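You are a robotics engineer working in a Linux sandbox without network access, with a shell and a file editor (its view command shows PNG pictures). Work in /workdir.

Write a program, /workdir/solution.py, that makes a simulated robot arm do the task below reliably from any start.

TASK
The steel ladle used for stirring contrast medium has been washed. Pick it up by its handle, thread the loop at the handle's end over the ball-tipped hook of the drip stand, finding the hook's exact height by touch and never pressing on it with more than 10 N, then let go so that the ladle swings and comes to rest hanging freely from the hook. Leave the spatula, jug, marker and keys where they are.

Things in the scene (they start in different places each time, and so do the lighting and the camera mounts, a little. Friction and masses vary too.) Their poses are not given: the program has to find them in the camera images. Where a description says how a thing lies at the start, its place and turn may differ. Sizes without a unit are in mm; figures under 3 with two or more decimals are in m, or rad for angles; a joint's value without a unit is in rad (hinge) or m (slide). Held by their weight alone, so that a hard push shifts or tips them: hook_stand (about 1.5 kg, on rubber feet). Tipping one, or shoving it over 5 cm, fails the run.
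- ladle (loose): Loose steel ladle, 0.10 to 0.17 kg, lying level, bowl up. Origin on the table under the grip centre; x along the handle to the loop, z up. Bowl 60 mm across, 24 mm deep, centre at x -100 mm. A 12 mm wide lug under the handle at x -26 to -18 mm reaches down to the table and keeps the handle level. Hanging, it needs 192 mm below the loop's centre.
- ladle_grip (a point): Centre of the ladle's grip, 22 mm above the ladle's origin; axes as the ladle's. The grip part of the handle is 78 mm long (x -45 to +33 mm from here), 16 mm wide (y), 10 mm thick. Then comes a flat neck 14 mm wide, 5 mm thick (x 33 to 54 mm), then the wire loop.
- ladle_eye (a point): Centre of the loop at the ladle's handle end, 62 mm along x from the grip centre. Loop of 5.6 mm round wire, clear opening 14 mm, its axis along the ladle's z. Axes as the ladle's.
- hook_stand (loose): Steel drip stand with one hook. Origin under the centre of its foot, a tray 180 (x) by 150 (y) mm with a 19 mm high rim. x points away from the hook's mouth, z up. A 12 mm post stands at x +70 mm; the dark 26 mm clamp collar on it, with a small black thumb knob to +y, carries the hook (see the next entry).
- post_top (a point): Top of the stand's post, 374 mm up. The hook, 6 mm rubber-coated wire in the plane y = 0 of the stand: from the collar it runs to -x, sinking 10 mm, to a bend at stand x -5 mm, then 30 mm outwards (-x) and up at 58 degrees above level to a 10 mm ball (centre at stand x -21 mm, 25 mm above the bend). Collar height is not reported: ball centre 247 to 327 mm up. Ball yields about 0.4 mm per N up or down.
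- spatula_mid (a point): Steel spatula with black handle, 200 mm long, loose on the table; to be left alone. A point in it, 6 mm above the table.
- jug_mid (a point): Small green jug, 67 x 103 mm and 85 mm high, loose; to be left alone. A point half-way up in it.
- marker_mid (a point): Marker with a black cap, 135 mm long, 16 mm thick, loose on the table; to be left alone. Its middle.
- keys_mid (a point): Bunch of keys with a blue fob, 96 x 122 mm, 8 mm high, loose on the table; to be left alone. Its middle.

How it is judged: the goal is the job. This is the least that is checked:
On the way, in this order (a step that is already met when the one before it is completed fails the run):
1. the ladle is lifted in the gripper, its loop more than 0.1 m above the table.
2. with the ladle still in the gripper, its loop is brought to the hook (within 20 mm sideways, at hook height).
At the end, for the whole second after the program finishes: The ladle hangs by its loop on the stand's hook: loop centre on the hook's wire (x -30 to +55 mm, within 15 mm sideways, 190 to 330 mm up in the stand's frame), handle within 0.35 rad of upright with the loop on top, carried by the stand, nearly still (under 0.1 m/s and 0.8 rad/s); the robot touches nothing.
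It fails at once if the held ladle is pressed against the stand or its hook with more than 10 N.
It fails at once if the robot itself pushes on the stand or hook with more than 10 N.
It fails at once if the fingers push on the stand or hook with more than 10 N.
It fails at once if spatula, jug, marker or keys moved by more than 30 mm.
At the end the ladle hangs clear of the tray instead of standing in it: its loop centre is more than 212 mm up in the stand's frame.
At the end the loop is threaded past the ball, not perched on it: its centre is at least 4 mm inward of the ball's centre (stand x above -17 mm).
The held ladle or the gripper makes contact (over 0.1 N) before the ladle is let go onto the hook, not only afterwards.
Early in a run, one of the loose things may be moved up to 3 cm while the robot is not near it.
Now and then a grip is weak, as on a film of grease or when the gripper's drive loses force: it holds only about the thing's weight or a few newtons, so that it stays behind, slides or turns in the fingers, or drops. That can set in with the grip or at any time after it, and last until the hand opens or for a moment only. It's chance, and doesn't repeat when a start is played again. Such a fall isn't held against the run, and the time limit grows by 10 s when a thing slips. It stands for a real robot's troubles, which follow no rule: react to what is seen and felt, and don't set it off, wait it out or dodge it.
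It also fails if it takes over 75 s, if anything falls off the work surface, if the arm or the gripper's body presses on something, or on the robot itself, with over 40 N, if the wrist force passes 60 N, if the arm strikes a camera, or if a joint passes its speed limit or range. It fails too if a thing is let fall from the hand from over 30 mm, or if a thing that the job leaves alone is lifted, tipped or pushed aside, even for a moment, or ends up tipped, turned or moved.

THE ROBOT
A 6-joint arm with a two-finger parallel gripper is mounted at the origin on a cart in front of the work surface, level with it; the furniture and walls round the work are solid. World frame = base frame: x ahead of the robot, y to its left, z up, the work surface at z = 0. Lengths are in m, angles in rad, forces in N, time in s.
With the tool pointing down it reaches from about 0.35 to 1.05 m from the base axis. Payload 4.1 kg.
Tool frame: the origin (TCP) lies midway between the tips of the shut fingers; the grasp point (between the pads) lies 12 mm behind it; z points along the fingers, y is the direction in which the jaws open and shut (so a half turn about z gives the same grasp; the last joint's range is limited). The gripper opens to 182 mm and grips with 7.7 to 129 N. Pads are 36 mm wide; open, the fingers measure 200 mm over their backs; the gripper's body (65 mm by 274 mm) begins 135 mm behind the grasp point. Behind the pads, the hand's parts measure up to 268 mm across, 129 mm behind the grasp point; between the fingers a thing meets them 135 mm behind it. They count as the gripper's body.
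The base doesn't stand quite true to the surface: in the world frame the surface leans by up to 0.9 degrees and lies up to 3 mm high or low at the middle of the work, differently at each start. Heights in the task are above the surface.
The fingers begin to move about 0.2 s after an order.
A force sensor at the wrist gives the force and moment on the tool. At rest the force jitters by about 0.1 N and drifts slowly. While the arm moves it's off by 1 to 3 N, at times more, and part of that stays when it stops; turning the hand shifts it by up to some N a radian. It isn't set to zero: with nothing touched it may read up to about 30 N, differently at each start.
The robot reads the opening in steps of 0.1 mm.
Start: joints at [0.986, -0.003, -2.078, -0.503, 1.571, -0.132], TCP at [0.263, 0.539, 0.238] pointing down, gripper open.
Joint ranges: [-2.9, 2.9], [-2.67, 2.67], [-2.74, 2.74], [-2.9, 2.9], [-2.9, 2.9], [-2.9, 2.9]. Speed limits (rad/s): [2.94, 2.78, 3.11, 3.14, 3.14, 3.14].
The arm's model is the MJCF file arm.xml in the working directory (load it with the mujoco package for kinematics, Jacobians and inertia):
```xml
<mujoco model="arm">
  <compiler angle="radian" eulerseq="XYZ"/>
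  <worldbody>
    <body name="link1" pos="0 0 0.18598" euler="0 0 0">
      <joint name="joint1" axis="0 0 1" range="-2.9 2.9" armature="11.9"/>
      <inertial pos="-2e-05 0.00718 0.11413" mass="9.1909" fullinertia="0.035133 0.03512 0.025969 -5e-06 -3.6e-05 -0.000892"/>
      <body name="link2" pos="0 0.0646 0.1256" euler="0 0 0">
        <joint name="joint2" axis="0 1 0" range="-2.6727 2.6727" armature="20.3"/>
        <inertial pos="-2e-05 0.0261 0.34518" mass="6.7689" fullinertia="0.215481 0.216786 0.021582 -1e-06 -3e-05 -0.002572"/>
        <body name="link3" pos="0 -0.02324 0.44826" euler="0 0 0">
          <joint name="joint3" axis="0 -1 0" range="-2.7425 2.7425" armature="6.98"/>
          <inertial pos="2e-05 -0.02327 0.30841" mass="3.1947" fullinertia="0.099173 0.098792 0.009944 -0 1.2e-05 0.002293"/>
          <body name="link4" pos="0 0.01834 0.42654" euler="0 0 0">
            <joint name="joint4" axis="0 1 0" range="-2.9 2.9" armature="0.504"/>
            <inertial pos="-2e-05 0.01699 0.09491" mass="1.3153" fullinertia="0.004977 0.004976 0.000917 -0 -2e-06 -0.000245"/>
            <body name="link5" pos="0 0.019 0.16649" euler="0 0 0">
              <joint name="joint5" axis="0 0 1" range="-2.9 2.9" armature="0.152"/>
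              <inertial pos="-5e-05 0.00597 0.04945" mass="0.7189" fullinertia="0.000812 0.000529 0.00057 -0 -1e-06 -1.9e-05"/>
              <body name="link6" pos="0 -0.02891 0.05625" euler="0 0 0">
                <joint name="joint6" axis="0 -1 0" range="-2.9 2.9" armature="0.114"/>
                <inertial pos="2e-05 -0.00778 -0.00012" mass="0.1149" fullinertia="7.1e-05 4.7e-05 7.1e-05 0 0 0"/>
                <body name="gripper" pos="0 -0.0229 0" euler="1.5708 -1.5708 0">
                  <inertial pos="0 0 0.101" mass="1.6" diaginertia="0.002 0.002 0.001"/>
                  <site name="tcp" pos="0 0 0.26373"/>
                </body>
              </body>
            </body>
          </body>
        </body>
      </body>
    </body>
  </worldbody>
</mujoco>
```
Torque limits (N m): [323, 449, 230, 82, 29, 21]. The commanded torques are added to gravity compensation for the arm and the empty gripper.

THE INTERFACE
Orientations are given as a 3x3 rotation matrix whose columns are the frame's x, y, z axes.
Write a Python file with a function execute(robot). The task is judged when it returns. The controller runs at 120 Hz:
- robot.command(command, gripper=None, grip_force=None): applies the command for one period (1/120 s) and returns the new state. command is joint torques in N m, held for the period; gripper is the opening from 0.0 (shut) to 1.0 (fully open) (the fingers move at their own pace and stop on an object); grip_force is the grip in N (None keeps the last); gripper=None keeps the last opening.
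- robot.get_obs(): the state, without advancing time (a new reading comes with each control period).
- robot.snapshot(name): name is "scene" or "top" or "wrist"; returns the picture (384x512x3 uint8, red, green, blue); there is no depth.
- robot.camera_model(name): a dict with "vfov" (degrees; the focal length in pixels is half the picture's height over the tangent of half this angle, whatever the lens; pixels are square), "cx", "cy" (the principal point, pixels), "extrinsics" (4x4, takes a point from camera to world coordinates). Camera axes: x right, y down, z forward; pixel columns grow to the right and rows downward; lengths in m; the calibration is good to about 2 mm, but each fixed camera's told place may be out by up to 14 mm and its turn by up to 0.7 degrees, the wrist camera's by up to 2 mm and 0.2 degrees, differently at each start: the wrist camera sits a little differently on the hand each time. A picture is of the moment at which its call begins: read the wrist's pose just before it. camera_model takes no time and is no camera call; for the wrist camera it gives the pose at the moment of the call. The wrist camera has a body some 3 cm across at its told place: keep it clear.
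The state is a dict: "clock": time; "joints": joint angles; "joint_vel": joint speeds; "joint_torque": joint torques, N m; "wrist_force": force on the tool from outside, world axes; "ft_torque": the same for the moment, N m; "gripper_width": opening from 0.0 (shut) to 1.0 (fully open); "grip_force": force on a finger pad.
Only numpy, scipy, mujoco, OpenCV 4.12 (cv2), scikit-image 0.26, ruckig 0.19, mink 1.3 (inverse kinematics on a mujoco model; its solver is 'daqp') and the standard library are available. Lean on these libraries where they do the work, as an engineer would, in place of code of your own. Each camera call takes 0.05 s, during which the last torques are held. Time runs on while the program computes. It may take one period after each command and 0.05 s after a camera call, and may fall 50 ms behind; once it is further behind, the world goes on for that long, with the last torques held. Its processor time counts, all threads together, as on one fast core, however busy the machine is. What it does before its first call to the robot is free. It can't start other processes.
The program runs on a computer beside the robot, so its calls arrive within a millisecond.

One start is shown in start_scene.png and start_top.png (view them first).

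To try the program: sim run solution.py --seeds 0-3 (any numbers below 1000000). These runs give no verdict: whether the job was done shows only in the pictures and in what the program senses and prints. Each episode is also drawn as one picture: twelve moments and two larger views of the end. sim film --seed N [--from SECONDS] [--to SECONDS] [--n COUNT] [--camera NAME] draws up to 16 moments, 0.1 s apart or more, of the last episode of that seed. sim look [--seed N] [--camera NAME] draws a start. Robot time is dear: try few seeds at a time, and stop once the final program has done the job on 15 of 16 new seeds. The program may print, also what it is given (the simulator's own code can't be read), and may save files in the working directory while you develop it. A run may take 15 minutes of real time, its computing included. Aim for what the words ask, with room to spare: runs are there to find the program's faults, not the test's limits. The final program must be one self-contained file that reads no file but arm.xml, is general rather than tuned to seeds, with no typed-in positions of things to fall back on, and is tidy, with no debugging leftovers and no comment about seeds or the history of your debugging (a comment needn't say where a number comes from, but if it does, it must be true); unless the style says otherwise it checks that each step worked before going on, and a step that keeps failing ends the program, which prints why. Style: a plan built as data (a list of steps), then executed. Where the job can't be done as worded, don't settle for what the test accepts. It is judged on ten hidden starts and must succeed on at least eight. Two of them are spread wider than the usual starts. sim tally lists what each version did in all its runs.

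View /workdir/start_scene.png

View /workdir/start_top.png

```bash
cd /workdir; ls -la; cat arm.xml | head -5; sim --help; nproc; python -V
```

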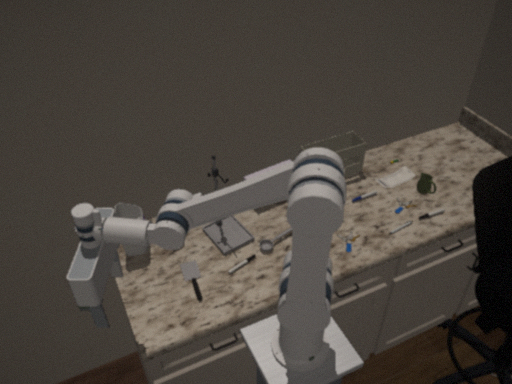

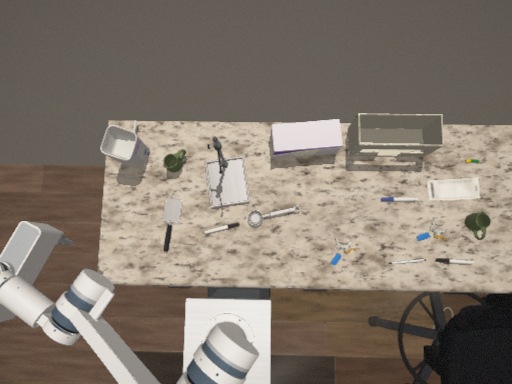

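```text
total 632
drwxr-xr-x  3 agent agent   4096 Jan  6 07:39 .
drwxr-xr-x 23 root  root    4096 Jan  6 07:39 ..
-rw-r--r--  1 agent agent   2097 Jan  1  1970 arm.xml
drwxr-xr-x  2 agent agent   4096 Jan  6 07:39 pics
-rw-r--r--  1 agent agent 322172 Jan  1  1970 start_scene.png
-rw-r--r--  1 agent agent 306375 Jan  1  1970 start_top.png
<mujoco model="arm">
  <compiler angle="radian" eulerseq="XYZ"/>
  <worldbody>
    <body name="link1" pos="0 0 0.18598" euler="0 0 0">
      <joint name="joint1" axis="0 0 1" range="-2.9 2.9" armature="11.9"/>
usage: sim [-h] {run,look,film,tally} ...

positional arguments:
  {run,look,film,tally}

options:
  -h, --help            show this help message and exit
4
Python 3.13.15
```

```bash
cd /workdir; sim run --help; sim look --help; sim film --help; for s in 0 1 2 3 4 5; do sim look --seed $s --camera top; done; sim look --seed 0 --camera wrist; ls pics
```

```text
usage: sim run [-h] [--seeds SEEDS] [--film] program

positional arguments:
  program

options:
  -h, --help     show this help message and exit
  --seeds SEEDS
  --film
usage: sim look [-h] [--seed SEED] [--camera CAMERA]

options:
  -h, --help       show this help message and exit
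  --seed SEED
  --camera CAMERA
usage: sim film [-h] [--seed SEED] [--from START] [--to STOP] [--n N]
                [--camera CAMERA]

options:
  -h, --help       show this help message and exit
  --seed SEED
  --from START
  --to STOP
  --n N
  --camera CAMERA
picture: /workdir/pics/look_1.png
picture: /workdir/pics/look_2.png
picture: /workdir/pics/look_3.png
picture: /workdir/pics/look_4.png
picture: /workdir/pics/look_5.png
picture: /workdir/pics/look_6.png
picture: /workdir/pics/look_7.png
look_1.png
look_2.png
look_3.png
look_4.png
look_5.png
look_6.png
look_7.png
```

```bash
cd /workdir; python -c "
import cv2,numpy as np
im=[cv2.imread(f'pics/look_{i}.png') for i in range(1,8)]
print([i.shape for i in im])
cv2.imwrite('m.png',np.vstack([np.hstack(im[0:3]),np.hstack(im[3:6])]))"
```

View /workdir/m.png

View /workdir/pics/look_7.png

```text
[(384, 512, 3), (384, 512, 3), (384, 512, 3), (384, 512, 3), (384, 512, 3), (384, 512, 3), (384, 512, 3)]
```

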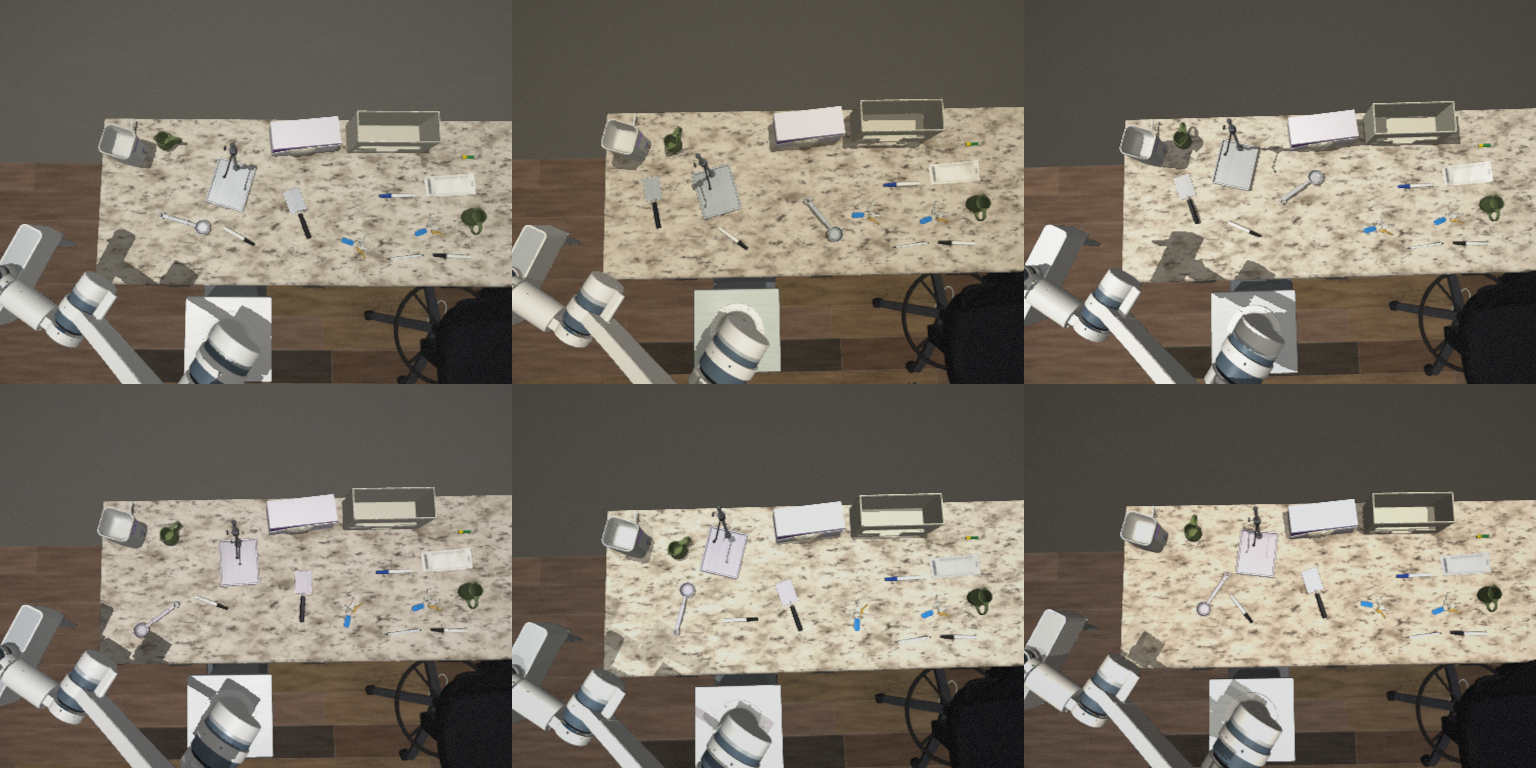

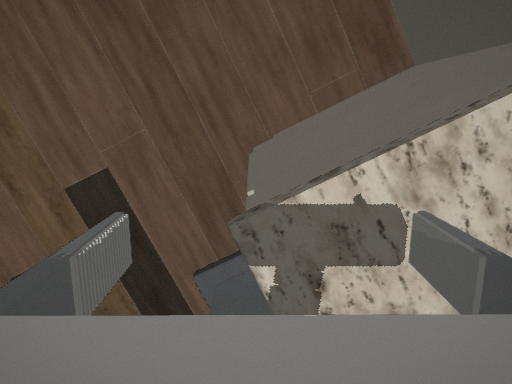

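```bash
mkdir -p /workdir/dev /workdir/data; cd /workdir; cat > dev/probe1.py <<'E'
import numpy as np, mujoco, pickle, time
from scipy.spatial.transform import Rotation as Rot
m=mujoco.MjModel.from_xml_path('arm.xml'); d=mujoco.MjData(m)
DT=1/120
def fk(q):
    d.qpos[:]=q; mujoco.mj_kinematics(m,d); mujoco.mj_comPos(m,d)
    return d.site_xpos[0].copy(), d.site_xmat[0].reshape(3,3).copy()
def ik(p,R,q):
    q=q.copy();J=np.zeros((6,6))
    for i in range(100):
        a,B=fk(q); e=np.r_[p-a,Rot.from_matrix(R@B.T).as_rotvec()]
        if np.abs(e).max()<1e-7:break
        mujoco.mj_jacSite(m,d,J[:3],J[3:],0)
        s=np.linalg.solve(J.T@J+1e-5*np.eye(6),J.T@e); q+=s*min(1,.3/np.abs(s).max())
    return q
def execute(robot):
    o=robot.get_obs(); print(o)
    q=np.array(o['joints']); p,R=fk(q); print(p,R)
    for n in ['scene','top','wrist']: print(n,robot.camera_model(n))
    T=np.eye(4);T[:3,:3]=R;T[:3,3]=p
    print(np.linalg.inv(T)@robot.camera_model('wrist')['extrinsics'])
    log=[];shots=[];I=np.zeros(6);M=np.zeros((6,6))
    S={'o':o}
    def step(qr,vr,ar,g=None):
        o=S['o'];qq=np.array(o['joints']);v=np.array(o['joint_vel'])
        d.qpos[:]=qq;d.qvel[:]=vr;mujoco.mj_forward(m,d);mujoco.mj_fullM(m,M,d.qM) if hasattr(d,'qM') and False else None
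        b=d.qfrc_bias.copy();d.qvel[:]=0;mujoco.mj_forward(m,d);b-=d.qfrc_bias
        w=25;I[:]+=(qr-qq)*DT
        acc=ar+w*w*(qr-qq)+1.8*w*(vr-v)+w*w*5*I
        t=np.zeros(6);mujoco.mj_mulM(m,d,t,acc);t+=b
        S['o']=robot.command(t,gripper=g)
        log.append(np.r_[o['clock'],qr,vr,qq,v,t,o['wrist_force'],o['ft_torque'],o['gripper_width'],o['grip_force'],ar])
    def move(a,b,T):
        n=int(T*120)
        for i in range(n):
            s=(i+1)/n
            step(a+(b-a)*(10*s**3-15*s**4+6*s**5),(b-a)*(30*s**2-60*s**3+30*s**4)/T,(b-a)*(60*s-180*s*s+120*s**3)/T/T)
        for i in range(60): step(b,0*b,0*b)
    def snap(n):
        c=robot.camera_model(n);qq=robot.get_obs()['joints'];shots.append((n,c,qq,robot.snapshot(n)));S['o']=robot.get_obs()
    snap('top');snap('scene')
    Rd=np.array([[-1,0,0],[0,1,0],[0,0,-1.]])
    if (Rd.T@R).trace()<((Rd@np.diag([-1,-1,1])).T@R).trace(): Rd=Rd@np.diag([-1,-1,1])
    print(Rd)
    for P,T in [([.27,.45,.45],1.),([.42,.15,.43],1.5),([.42,-.1,.43],1.2),([.35,0,.25],1.5)]:
        b=ik(np.array(P),Rd,q);print(b);move(q,b,T);q=b;snap('wrist')
    for i in range(240):step(q,0*q,0*q,0.)
    snap('wrist')
    pickle.dump((np.array(log),shots),open('data/p1.pkl','wb'))
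E
sim run dev/probe1.py --seeds 0
```

```text
seed 0: ran (10.85 s)
  peaks (forces smoothed over 0.04 s; joint_speed as a share of its limit): {'wrist_N': 2.36, 'joint_speed': 0.61}
  printed:
    {'clock': 0.0, 'joints': array([ 0.98549707, -0.00295478, -2.07834486, -0.50315992,  1.57080253,
           -0.13151246]), 'joint_vel': array([ 8.80043502e-04, -5.08784080e-04, -1.77699506e-03, -7.37206814e-04,
           -1.46276680e-03, -5.73806392e-05]), 'joint_torque': array([-7.17051762e-02, -2.87881094e+01,  2.85442426e+01, -6.45263211e+00,
           -1.29645798e-02,  3.22960568e-03]), 'wrist_force': array([ 2.63837531,  4.78248712, -7.99226392]), 'ft_torque': array([ 0.11182037, -0.14875998, -0.050654  ]), 'grip_force': 0.0, 'gripper_width': 0.9998517786561265}
    [0.26274178 0.5388924  0.23776744] [[ 4.38374959e-01  8.98791830e-01 -8.00593694e-04]
     [ 8.98791064e-01 -4.38375646e-01 -1.19012873e-03]
     [-1.42063876e-03 -1.97843822e-04 -9.99998971e-01]]
    scene {'vfov': 42.76957277617438, 'cx': 260.141596705355, 'cy': 192.23276544844398, 'extrinsics': array([[-0.45879684, -0.58137483,  0.67194402, -0.7802292 ],
           [-0.88794906,  0.32759587, -0.32284271,  0.49820358],
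           [-0.03243345, -0.74477128, -0.66653118,  1.47177104],
           [ 0.        ,  0.        ,  0.        ,  1.        ]])}
    top {'vfov': 51.52062403484172, 'cx': 248.99753864248638, 'cy': 189.74668243703127, 'extrinsics': array([[-0.00304707, -0.99159761,  0.12932477,  0.36052656],
           [-0.99997113,  0.0039217 ,  0.00650892, -0.084926  ],
           [-0.0069614 , -0.1293012 , -0.99158093,  1.53278541],
           [ 0.        ,  0.        ,  0.        ,  1.        ]])}
    wrist {'vfov': 52.209222706515924, 'cx': 254.74179962081814, 'cy': 197.55940058181568, 'extrinsics': array([[ 8.98925847e-01, -4.26704866e-01, -9.92737624e-02,
             2.90102066e-01],
           [-4.38100805e-01, -8.75500184e-01, -2.03880140e-01,
             6.16578533e-01],
           [ 8.24504039e-05,  2.26765042e-01, -9.73949490e-01,
             4.81640565e-01],
           [ 0.00000000e+00,  0.00000000e+00,  0.00000000e+00,
             1.00000000e+00]])}
    [[ 3.05375121e-04 -9.74270622e-01 -2.25381149e-01  8.14712105e-02]
     [ 9.99999914e-01  2.34247132e-04  3.42331182e-04 -9.51275459e-03]
     [-2.80728326e-04 -2.25381234e-01  9.74270609e-01 -2.43987237e-01]
     [ 0.00000000e+00  0.00000000e+00  0.00000000e+00  1.00000000e+00]]
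    [[ 1.  0.  0.]
     [ 0. -1.  0.]
     [ 0.  0. -1.]]
    [ 0.87984319 -0.29354512 -1.80598943  0.05835484  1.57079399  0.87983952]
    [ 0.16563096 -0.48420879 -1.96760897  0.08739675  1.5707927   0.16562729]
    [-0.41705302 -0.51919109 -1.98483053  0.1051554   1.57079297 -0.41705669]
    [-0.22679584 -0.73625319 -2.49141922 -0.18437053  1.57079274 -0.22679951]
seed 0 drawn, picture: /workdir/pics/film_1_0.png
1 run
```

```bash
cd /workdir; cat > dev/a1.py <<'E'
import pickle,numpy as np,cv2
L,S=pickle.load(open('data/p1.pkl','rb'))
im=[s[3][...,::-1] for s in S]
cv2.imwrite('m.png',np.vstack([np.hstack(im[3:5]),np.hstack(im[5:7])]))
np.set_printoptions(precision=3,suppress=True,linewidth=200)
for r in L[::20]: print('%.2f'%r[0],(r[1:7]-r[13:19])*1e3,r[7:13],r[25:31],r[31:34],r[37:39])
print(np.std(L[-100:],0)[13:37]*1e3)
try:
  import matplotlib;print('mpl')
except Exception as e:print(e)
E
python dev/a1.py
```

View /workdir/m.png

View /workdir/pics/film_1_0.png

```text
0.10 [-0.011 -0.007  0.008  0.006 -0.005 -0.011] [-0.    -0.001  0.001  0.001 -0.     0.002] [-1.7   -3.579  1.588  0.105 -0.012  0.063] [ 2.649  4.679 -8.003] [1. 0.]
0.27 [-2.727 -1.533  3.377 13.668 -0.029 14.844] [-0.066 -0.182  0.17   0.351 -0.     0.632] [-45.306 -70.506  37.616   8.297  -0.494   2.355] [  1.993   5.374 -10.215] [1. 0.]
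0.43 [-1.941 -0.983  2.245 10.864 -0.025 11.909] [-0.16  -0.441  0.413  0.852 -0.     1.535] [-41.865 -68.998  36.461   8.454  -0.47    2.506] [ 2.708  5.107 -9.045] [1. 0.]
0.60 [-0.716 -0.454  1.008  4.667 -0.004  6.243] [-0.198 -0.545  0.51   1.052 -0.     1.895] [-35.942 -38.637  26.336   8.242  -0.382   2.113] [ 2.882  4.974 -8.017] [1. 0.]
0.77 [-0.149  0.038  0.085  0.253  0.007  0.393] [-0.153 -0.42   0.393  0.811 -0.     1.46 ] [-29.17   -4.528  12.336   6.968  -0.279   1.359] [ 2.007  3.391 -4.928] [1. 0.]
0.93 [ 0.249  0.387 -0.636 -2.869  0.005 -4.725] [-0.056 -0.155  0.145  0.299 -0.     0.539] [-25.441   9.727   7.375   5.434  -0.243   0.788] [ 3.125  2.464 -7.051] [1. 0.]
1.10 [ 0.407  0.396 -0.747 -3.549 -0.01  -5.945] [ 0. -0. -0.  0.  0.  0.] [-29.174 -22.844  18.286   5.435  -0.29    1.087] [ 3.717  4.064 -8.434] [1. 0.]
1.27 [ 0.402  0.398 -0.755 -3.548 -0.011 -5.943] [ 0. -0. -0.  0.  0.  0.] [-26.473 -19.357  15.596   4.384  -0.266   0.725] [ 3.82   4.04  -8.373] [1. 0.]
1.43 [ 0.4    0.409 -0.759 -3.56  -0.007 -5.943] [ 0. -0. -0.  0.  0.  0.] [-23.765 -14.054  12.521   3.412  -0.239   0.372] [ 3.752  3.905 -8.149] [1. 0.]
1.65 [ 0.401  0.401 -0.747 -3.549 -0.012 -5.942] [-0. -0. -0.  0. -0. -0.] [-23.916 -10.437   9.842   2.409  -0.251   0.006] [ 3.752  4.094 -8.194] [1. 0.]
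1.82 [ -0.889  -0.713  -2.858  -3.179  -0.052 -14.345] [-0.152 -0.04  -0.034  0.006 -0.    -0.152] [-55.206 -33.764 -22.052   2.917  -0.553  -1.639] [ 2.729  4.932 -9.098] [1. 0.]
1.98 [ -1.222  -0.617  -3.434  -1.175  -0.057 -10.709] [-0.442 -0.118 -0.1    0.018 -0.    -0.442] [-69.248 -39.001 -23.56    3.397  -0.668  -1.637] [ 2.697  5.011 -8.204] [1. 0.]
2.15 [-1.415 -0.346 -0.982  2.79  -0.04  -4.319] [-0.717 -0.191 -0.162  0.029 -0.    -0.717] [-72.953 -37.785 -23.241   5.615  -0.7    -1.7  ] [ 2.601  5.755 -8.516] [1. 0.]
2.32 [-1.202 -0.188 -0.094  3.809 -0.021 -1.983] [-0.875 -0.234 -0.198  0.036 -0.    -0.875] [-66.024 -32.474 -22.42    5.942  -0.605  -1.687] [ 3.483  5.521 -7.036] [1. 0.]
2.48 [-0.562 -0.092 -0.03   0.821  0.007 -0.757] [-0.866 -0.231 -0.196  0.035 -0.    -0.866] [-52.95  -27.451 -21.62    5.909  -0.463  -1.559] [ 3.937  3.372 -8.748] [1. 0.]
2.65 [0.229 0.042 0.072 0.022 0.03  0.42 ] [-0.693 -0.185 -0.157  0.028 -0.    -0.693] [-35.898 -20.384 -18.95    5.765  -0.307  -1.369] [ 4.384  2.872 -8.327] [1. 0.]
2.82 [ 0.983  0.144  0.189 -0.056  0.029  1.577] [-0.411 -0.11  -0.093  0.017 -0.    -0.411] [-19.954 -15.341 -17.892   5.78   -0.178  -1.176] [ 3.977  2.874 -8.135] [1. 0.]
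2.98 [ 1.378  0.244  0.243 -0.02   0.016  2.193] [-0.127 -0.034 -0.029  0.005 -0.    -0.127] [-16.493 -14.092 -17.352   5.766  -0.162  -1.076] [ 3.656  2.879 -8.204] [1. 0.]
3.15 [ 1.211  0.198  0.222 -0.051 -0.005  1.952] [ 0. -0. -0.  0.  0.  0.] [-27.795 -19.875 -18.721   5.741  -0.266  -1.155] [ 3.994  4.089 -8.72 ] [1. 0.]
3.32 [ 1.215  0.193  0.211 -0.038 -0.012  1.943] [ 0. -0. -0.  0.  0.  0.] [-19.5   -18.891 -17.501   5.674  -0.182  -1.023] [ 3.998  4.047 -8.471] [1. 0.]
3.48 [ 1.217  0.195  0.215 -0.04  -0.011  1.949] [ 0. -0. -0.  0.  0.  0.] [-10.424 -16.663 -16.491   5.608  -0.109  -0.917] [ 3.939  4.075 -8.362] [1. 0.]
3.70 [ 1.21   0.195  0.221 -0.038 -0.016  1.944] [-0.001 -0.    -0.     0.     0.    -0.001] [ -5.627 -17.923 -16.051   5.62   -0.075  -0.83 ] [ 3.931  4.141 -8.405] [1. 0.]
3.87 [-2.364 -0.335 -0.212  0.401 -0.064 -3.953] [-0.226 -0.014 -0.007  0.007  0.    -0.226] [-68.867 -25.68  -20.657   6.204  -0.605  -1.589] [ 3.273  5.797 -8.341] [1. 0.]
4.03 [-2.34  -0.258 -0.23   1.249 -0.057 -3.795] [-0.604 -0.036 -0.018  0.018  0.    -0.604] [-79.504 -24.352 -19.094   5.837  -0.696  -1.739] [ 3.153  5.951 -7.89 ] [1. 0.]
4.20 [-1.797 -0.139 -0.146 -0.722 -0.034 -2.929] [-0.868 -0.052 -0.026  0.026  0.    -0.868] [-72.039 -25.488 -19.611   5.84   -0.642  -1.735] [ 4.745  4.05  -7.303] [1. 0.]
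4.37 [-0.897 -0.001 -0.031 -0.334  0.002 -1.444] [-0.882 -0.053 -0.026  0.027  0.    -0.882] [-50.442 -23.416 -19.167   5.882  -0.457  -1.551] [ 3.278  3.578 -8.697] [1. 0.]
4.53 [ 0.274  0.019  0.019 -0.1    0.033  0.466] [-0.639 -0.038 -0.019  0.019  0.    -0.639] [-25.823 -21.898 -18.695   5.822  -0.244  -1.273] [ 3.954  3.206 -8.683] [1. 0.]
4.70 [ 1.357  0.059  0.055 -0.068  0.042  2.164] [-0.262 -0.016 -0.008  0.008  0.    -0.262] [ -9.669 -20.339 -18.278   5.739  -0.105  -1.071] [ 3.036  2.023 -7.913] [1. 0.]
4.87 [ 1.632  0.084  0.042 -0.114  0.     2.547] [-0.006 -0.    -0.     0.     0.    -0.006] [-24.593 -23.562 -18.298   5.698  -0.228  -1.131] [ 3.343  3.528 -8.203] [1. 0.]
5.03 [ 1.594  0.077  0.051 -0.109 -0.007  2.51 ] [-0. -0. -0.  0.  0. -0.] [-18.23  -19.514 -18.509   5.744  -0.174  -1.025] [ 3.489  3.986 -8.353] [1. 0.]
5.20 [ 1.592  0.079  0.059 -0.11  -0.009  2.518] [-0. -0. -0.  0.  0. -0.] [ -8.152 -20.996 -18.393   5.662  -0.107  -0.874] [ 3.444  3.993 -8.443] [1. 0.]
5.37 [ 1.593  0.071  0.047 -0.127 -0.003  2.51 ] [-0. -0. -0.  0.  0. -0.] [  3.581 -19.439 -18.637   5.665  -0.     -0.728] [ 3.642  3.97  -8.287] [1. 0.]
5.58 [ 2.904 -0.108 -0.345 -2.202  0.019  3.893] [ 0.028 -0.032 -0.074 -0.042 -0.     0.028] [ 40.609 -32.27  -28.118   3.493   0.286  -0.277] [ 3.401  2.809 -7.396] [1. 0.]
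5.75 [  2.2    -0.049  -1.249 -17.672   0.001  14.361] [ 0.101 -0.116 -0.27  -0.154 -0.     0.101] [ 40.422 -36.732 -32.844  -7.594   0.28    1.381] [ 3.439  3.355 -8.106] [1. 0.]
5.92 [  0.853  -0.135  -1.354 -13.284  -0.009  12.858] [ 0.178 -0.203 -0.474 -0.271 -0.     0.178] [ 41.126 -38.356 -35.199  -6.545   0.291   1.354] [ 4.255  2.808 -6.948] [1. 0.]
6.08 [ 0.412 -0.165 -0.828 -4.074 -0.001  3.64 ] [ 0.228 -0.26  -0.607 -0.347 -0.     0.228] [ 40.65  -35.082 -32.334  -6.47    0.261   1.304] [ 3.766  4.398 -8.14 ] [1. 0.]
6.25 [ 0.143 -0.112 -0.341 -0.942 -0.022  0.568] [ 0.235 -0.268 -0.626 -0.358 -0.     0.235] [ 36.548 -26.918 -26.476  -6.561   0.211   1.293] [ 3.005  3.815 -8.03 ] [1. 0.]
6.42 [-0.026  0.011  0.037  0.06  -0.015 -0.136] [ 0.197 -0.225 -0.524 -0.3   -0.     0.197] [ 32.831 -20.452 -19.606  -6.442   0.177   1.246] [ 2.264  4.392 -9.014] [1. 0.]
6.58 [-0.232  0.151  0.523  0.677 -0.024 -0.403] [ 0.126 -0.144 -0.335 -0.191 -0.     0.126] [ 27.27  -13.172 -13.152  -6.253   0.142   1.196] [ 2.783  4.132 -8.981] [1. 0.]
6.75 [-0.349  0.21   0.726  1.134 -0.022 -0.58 ] [ 0.047 -0.054 -0.126 -0.072 -0.     0.047] [ 26.201 -10.884 -11.854  -5.874   0.131   1.163] [ 3.145  4.213 -8.677] [1. 0.]
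6.92 [-0.327  0.172  0.64   1.101 -0.015 -0.531] [ 0.001 -0.001 -0.003 -0.002 -0.     0.001] [ 27.632 -21.42  -17.641  -5.738   0.136   1.172] [ 3.273  4.208 -8.23 ] [1. 0.]
7.08 [-0.323  0.178  0.622  1.091 -0.01  -0.524] [-0. -0. -0. -0.  0. -0.] [ 27.931 -20.208 -16.427  -5.453   0.133   1.153] [ 3.516  4.094 -8.246] [1. 0.]
7.25 [-0.318  0.17   0.622  1.077 -0.007 -0.522] [-0. -0. -0. -0.  0. -0.] [ 25.938 -19.435 -13.501  -5.269   0.129   1.122] [ 3.343  4.106 -8.21 ] [1. 0.]
7.42 [-0.318  0.17   0.632  1.091 -0.011 -0.524] [-0. -0. -0. -0.  0. -0.] [ 23.073 -17.447 -11.396  -4.972   0.103   1.089] [ 3.269  4.156 -8.244] [1. 0.]
7.63 [-0.319  0.168  0.622  1.089 -0.01  -0.525] [-0. -0. -0. -0.  0. -0.] [ 20.748 -13.855  -8.86   -4.715   0.086   1.067] [ 3.441  4.091 -8.101] [1. 0.]
7.80 [-0.32   0.184  0.63   1.09  -0.018 -0.519] [-0. -0. -0. -0.  0. -0.] [ 19.386 -11.693  -6.142  -4.476   0.086   1.024] [ 3.51  4.22 -8.19] [0.915 0.   ]
7.97 [-0.312  0.165  0.629  1.085 -0.002 -0.524] [-0. -0. -0. -0.  0. -0.] [ 16.559 -13.281  -2.803  -4.272   0.063   0.999] [ 3.402  4.139 -8.224] [0.693 0.   ]
8.13 [-0.319  0.181  0.625  1.085 -0.008 -0.519] [-0. -0. -0. -0.  0. -0.] [14.533 -7.824 -0.819 -4.03   0.06   0.965] [ 3.496  4.139 -8.349] [0.465 0.   ]
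8.30 [-0.318  0.169  0.624  1.09  -0.015 -0.521] [-0. -0. -0. -0.  0. -0.] [12.919 -5.739  1.095 -3.689  0.023  0.938] [ 3.522  4.18  -8.274] [0.236 0.   ]
8.47 [-0.311  0.17   0.629  1.086 -0.006 -0.524] [-0. -0. -0. -0.  0. -0.] [10.166 -4.655  3.995 -3.52   0.016  0.901] [ 3.367  4.155 -8.099] [0.027 0.   ]
8.63 [-0.319  0.174  0.626  1.093 -0.006 -0.512] [-0. -0. -0. -0.  0. -0.] [ 8.513 -2.317  6.49  -3.28  -0.007  0.878] [ 3.436  4.143 -8.281] [0.002 0.   ]
8.80 [-0.317  0.177  0.627  1.085 -0.011 -0.514] [-0. -0. -0. -0.  0. -0.] [ 5.344 -1.326  9.282 -2.991 -0.024  0.844] [ 3.441  4.113 -8.141] [0.002 0.   ]
8.97 [-0.314  0.175  0.624  1.08  -0.012 -0.523] [-0. -0. -0. -0.  0. -0.] [ 4.13  -0.641 11.612 -2.766 -0.047  0.8  ] [ 3.352  4.127 -8.137] [0.002 0.   ]
9.13 [-0.315  0.174  0.626  1.086 -0.016 -0.518] [-0. -0. -0. -0.  0. -0.] [ 1.29   1.776 13.979 -2.528 -0.039  0.783] [ 3.385  4.177 -8.151] [0.002 0.   ]
9.30 [-0.317  0.17   0.633  1.091 -0.011 -0.527] [-0. -0. -0. -0.  0. -0.] [ 0.28   4.672 17.178 -2.352 -0.047  0.75 ] [ 3.447  4.105 -8.137] [0.002 0.   ]
9.47 [-0.309  0.174  0.625  1.084 -0.014 -0.521] [-0. -0. -0. -0.  0. -0.] [-2.189  6.568 18.994 -1.982 -0.074  0.714] [ 3.42   4.087 -8.137] [0.002 0.   ]
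[   0.005    0.004    0.005    0.004    0.005    0.005    0.869    0.884    0.873    0.997    0.931    0.949 3092.918 2929.187 3678.335  356.907   23.67    44.331   57.291   50.508   51.527    8.931
    8.755    9.302]
No module named 'matplotlib'
```

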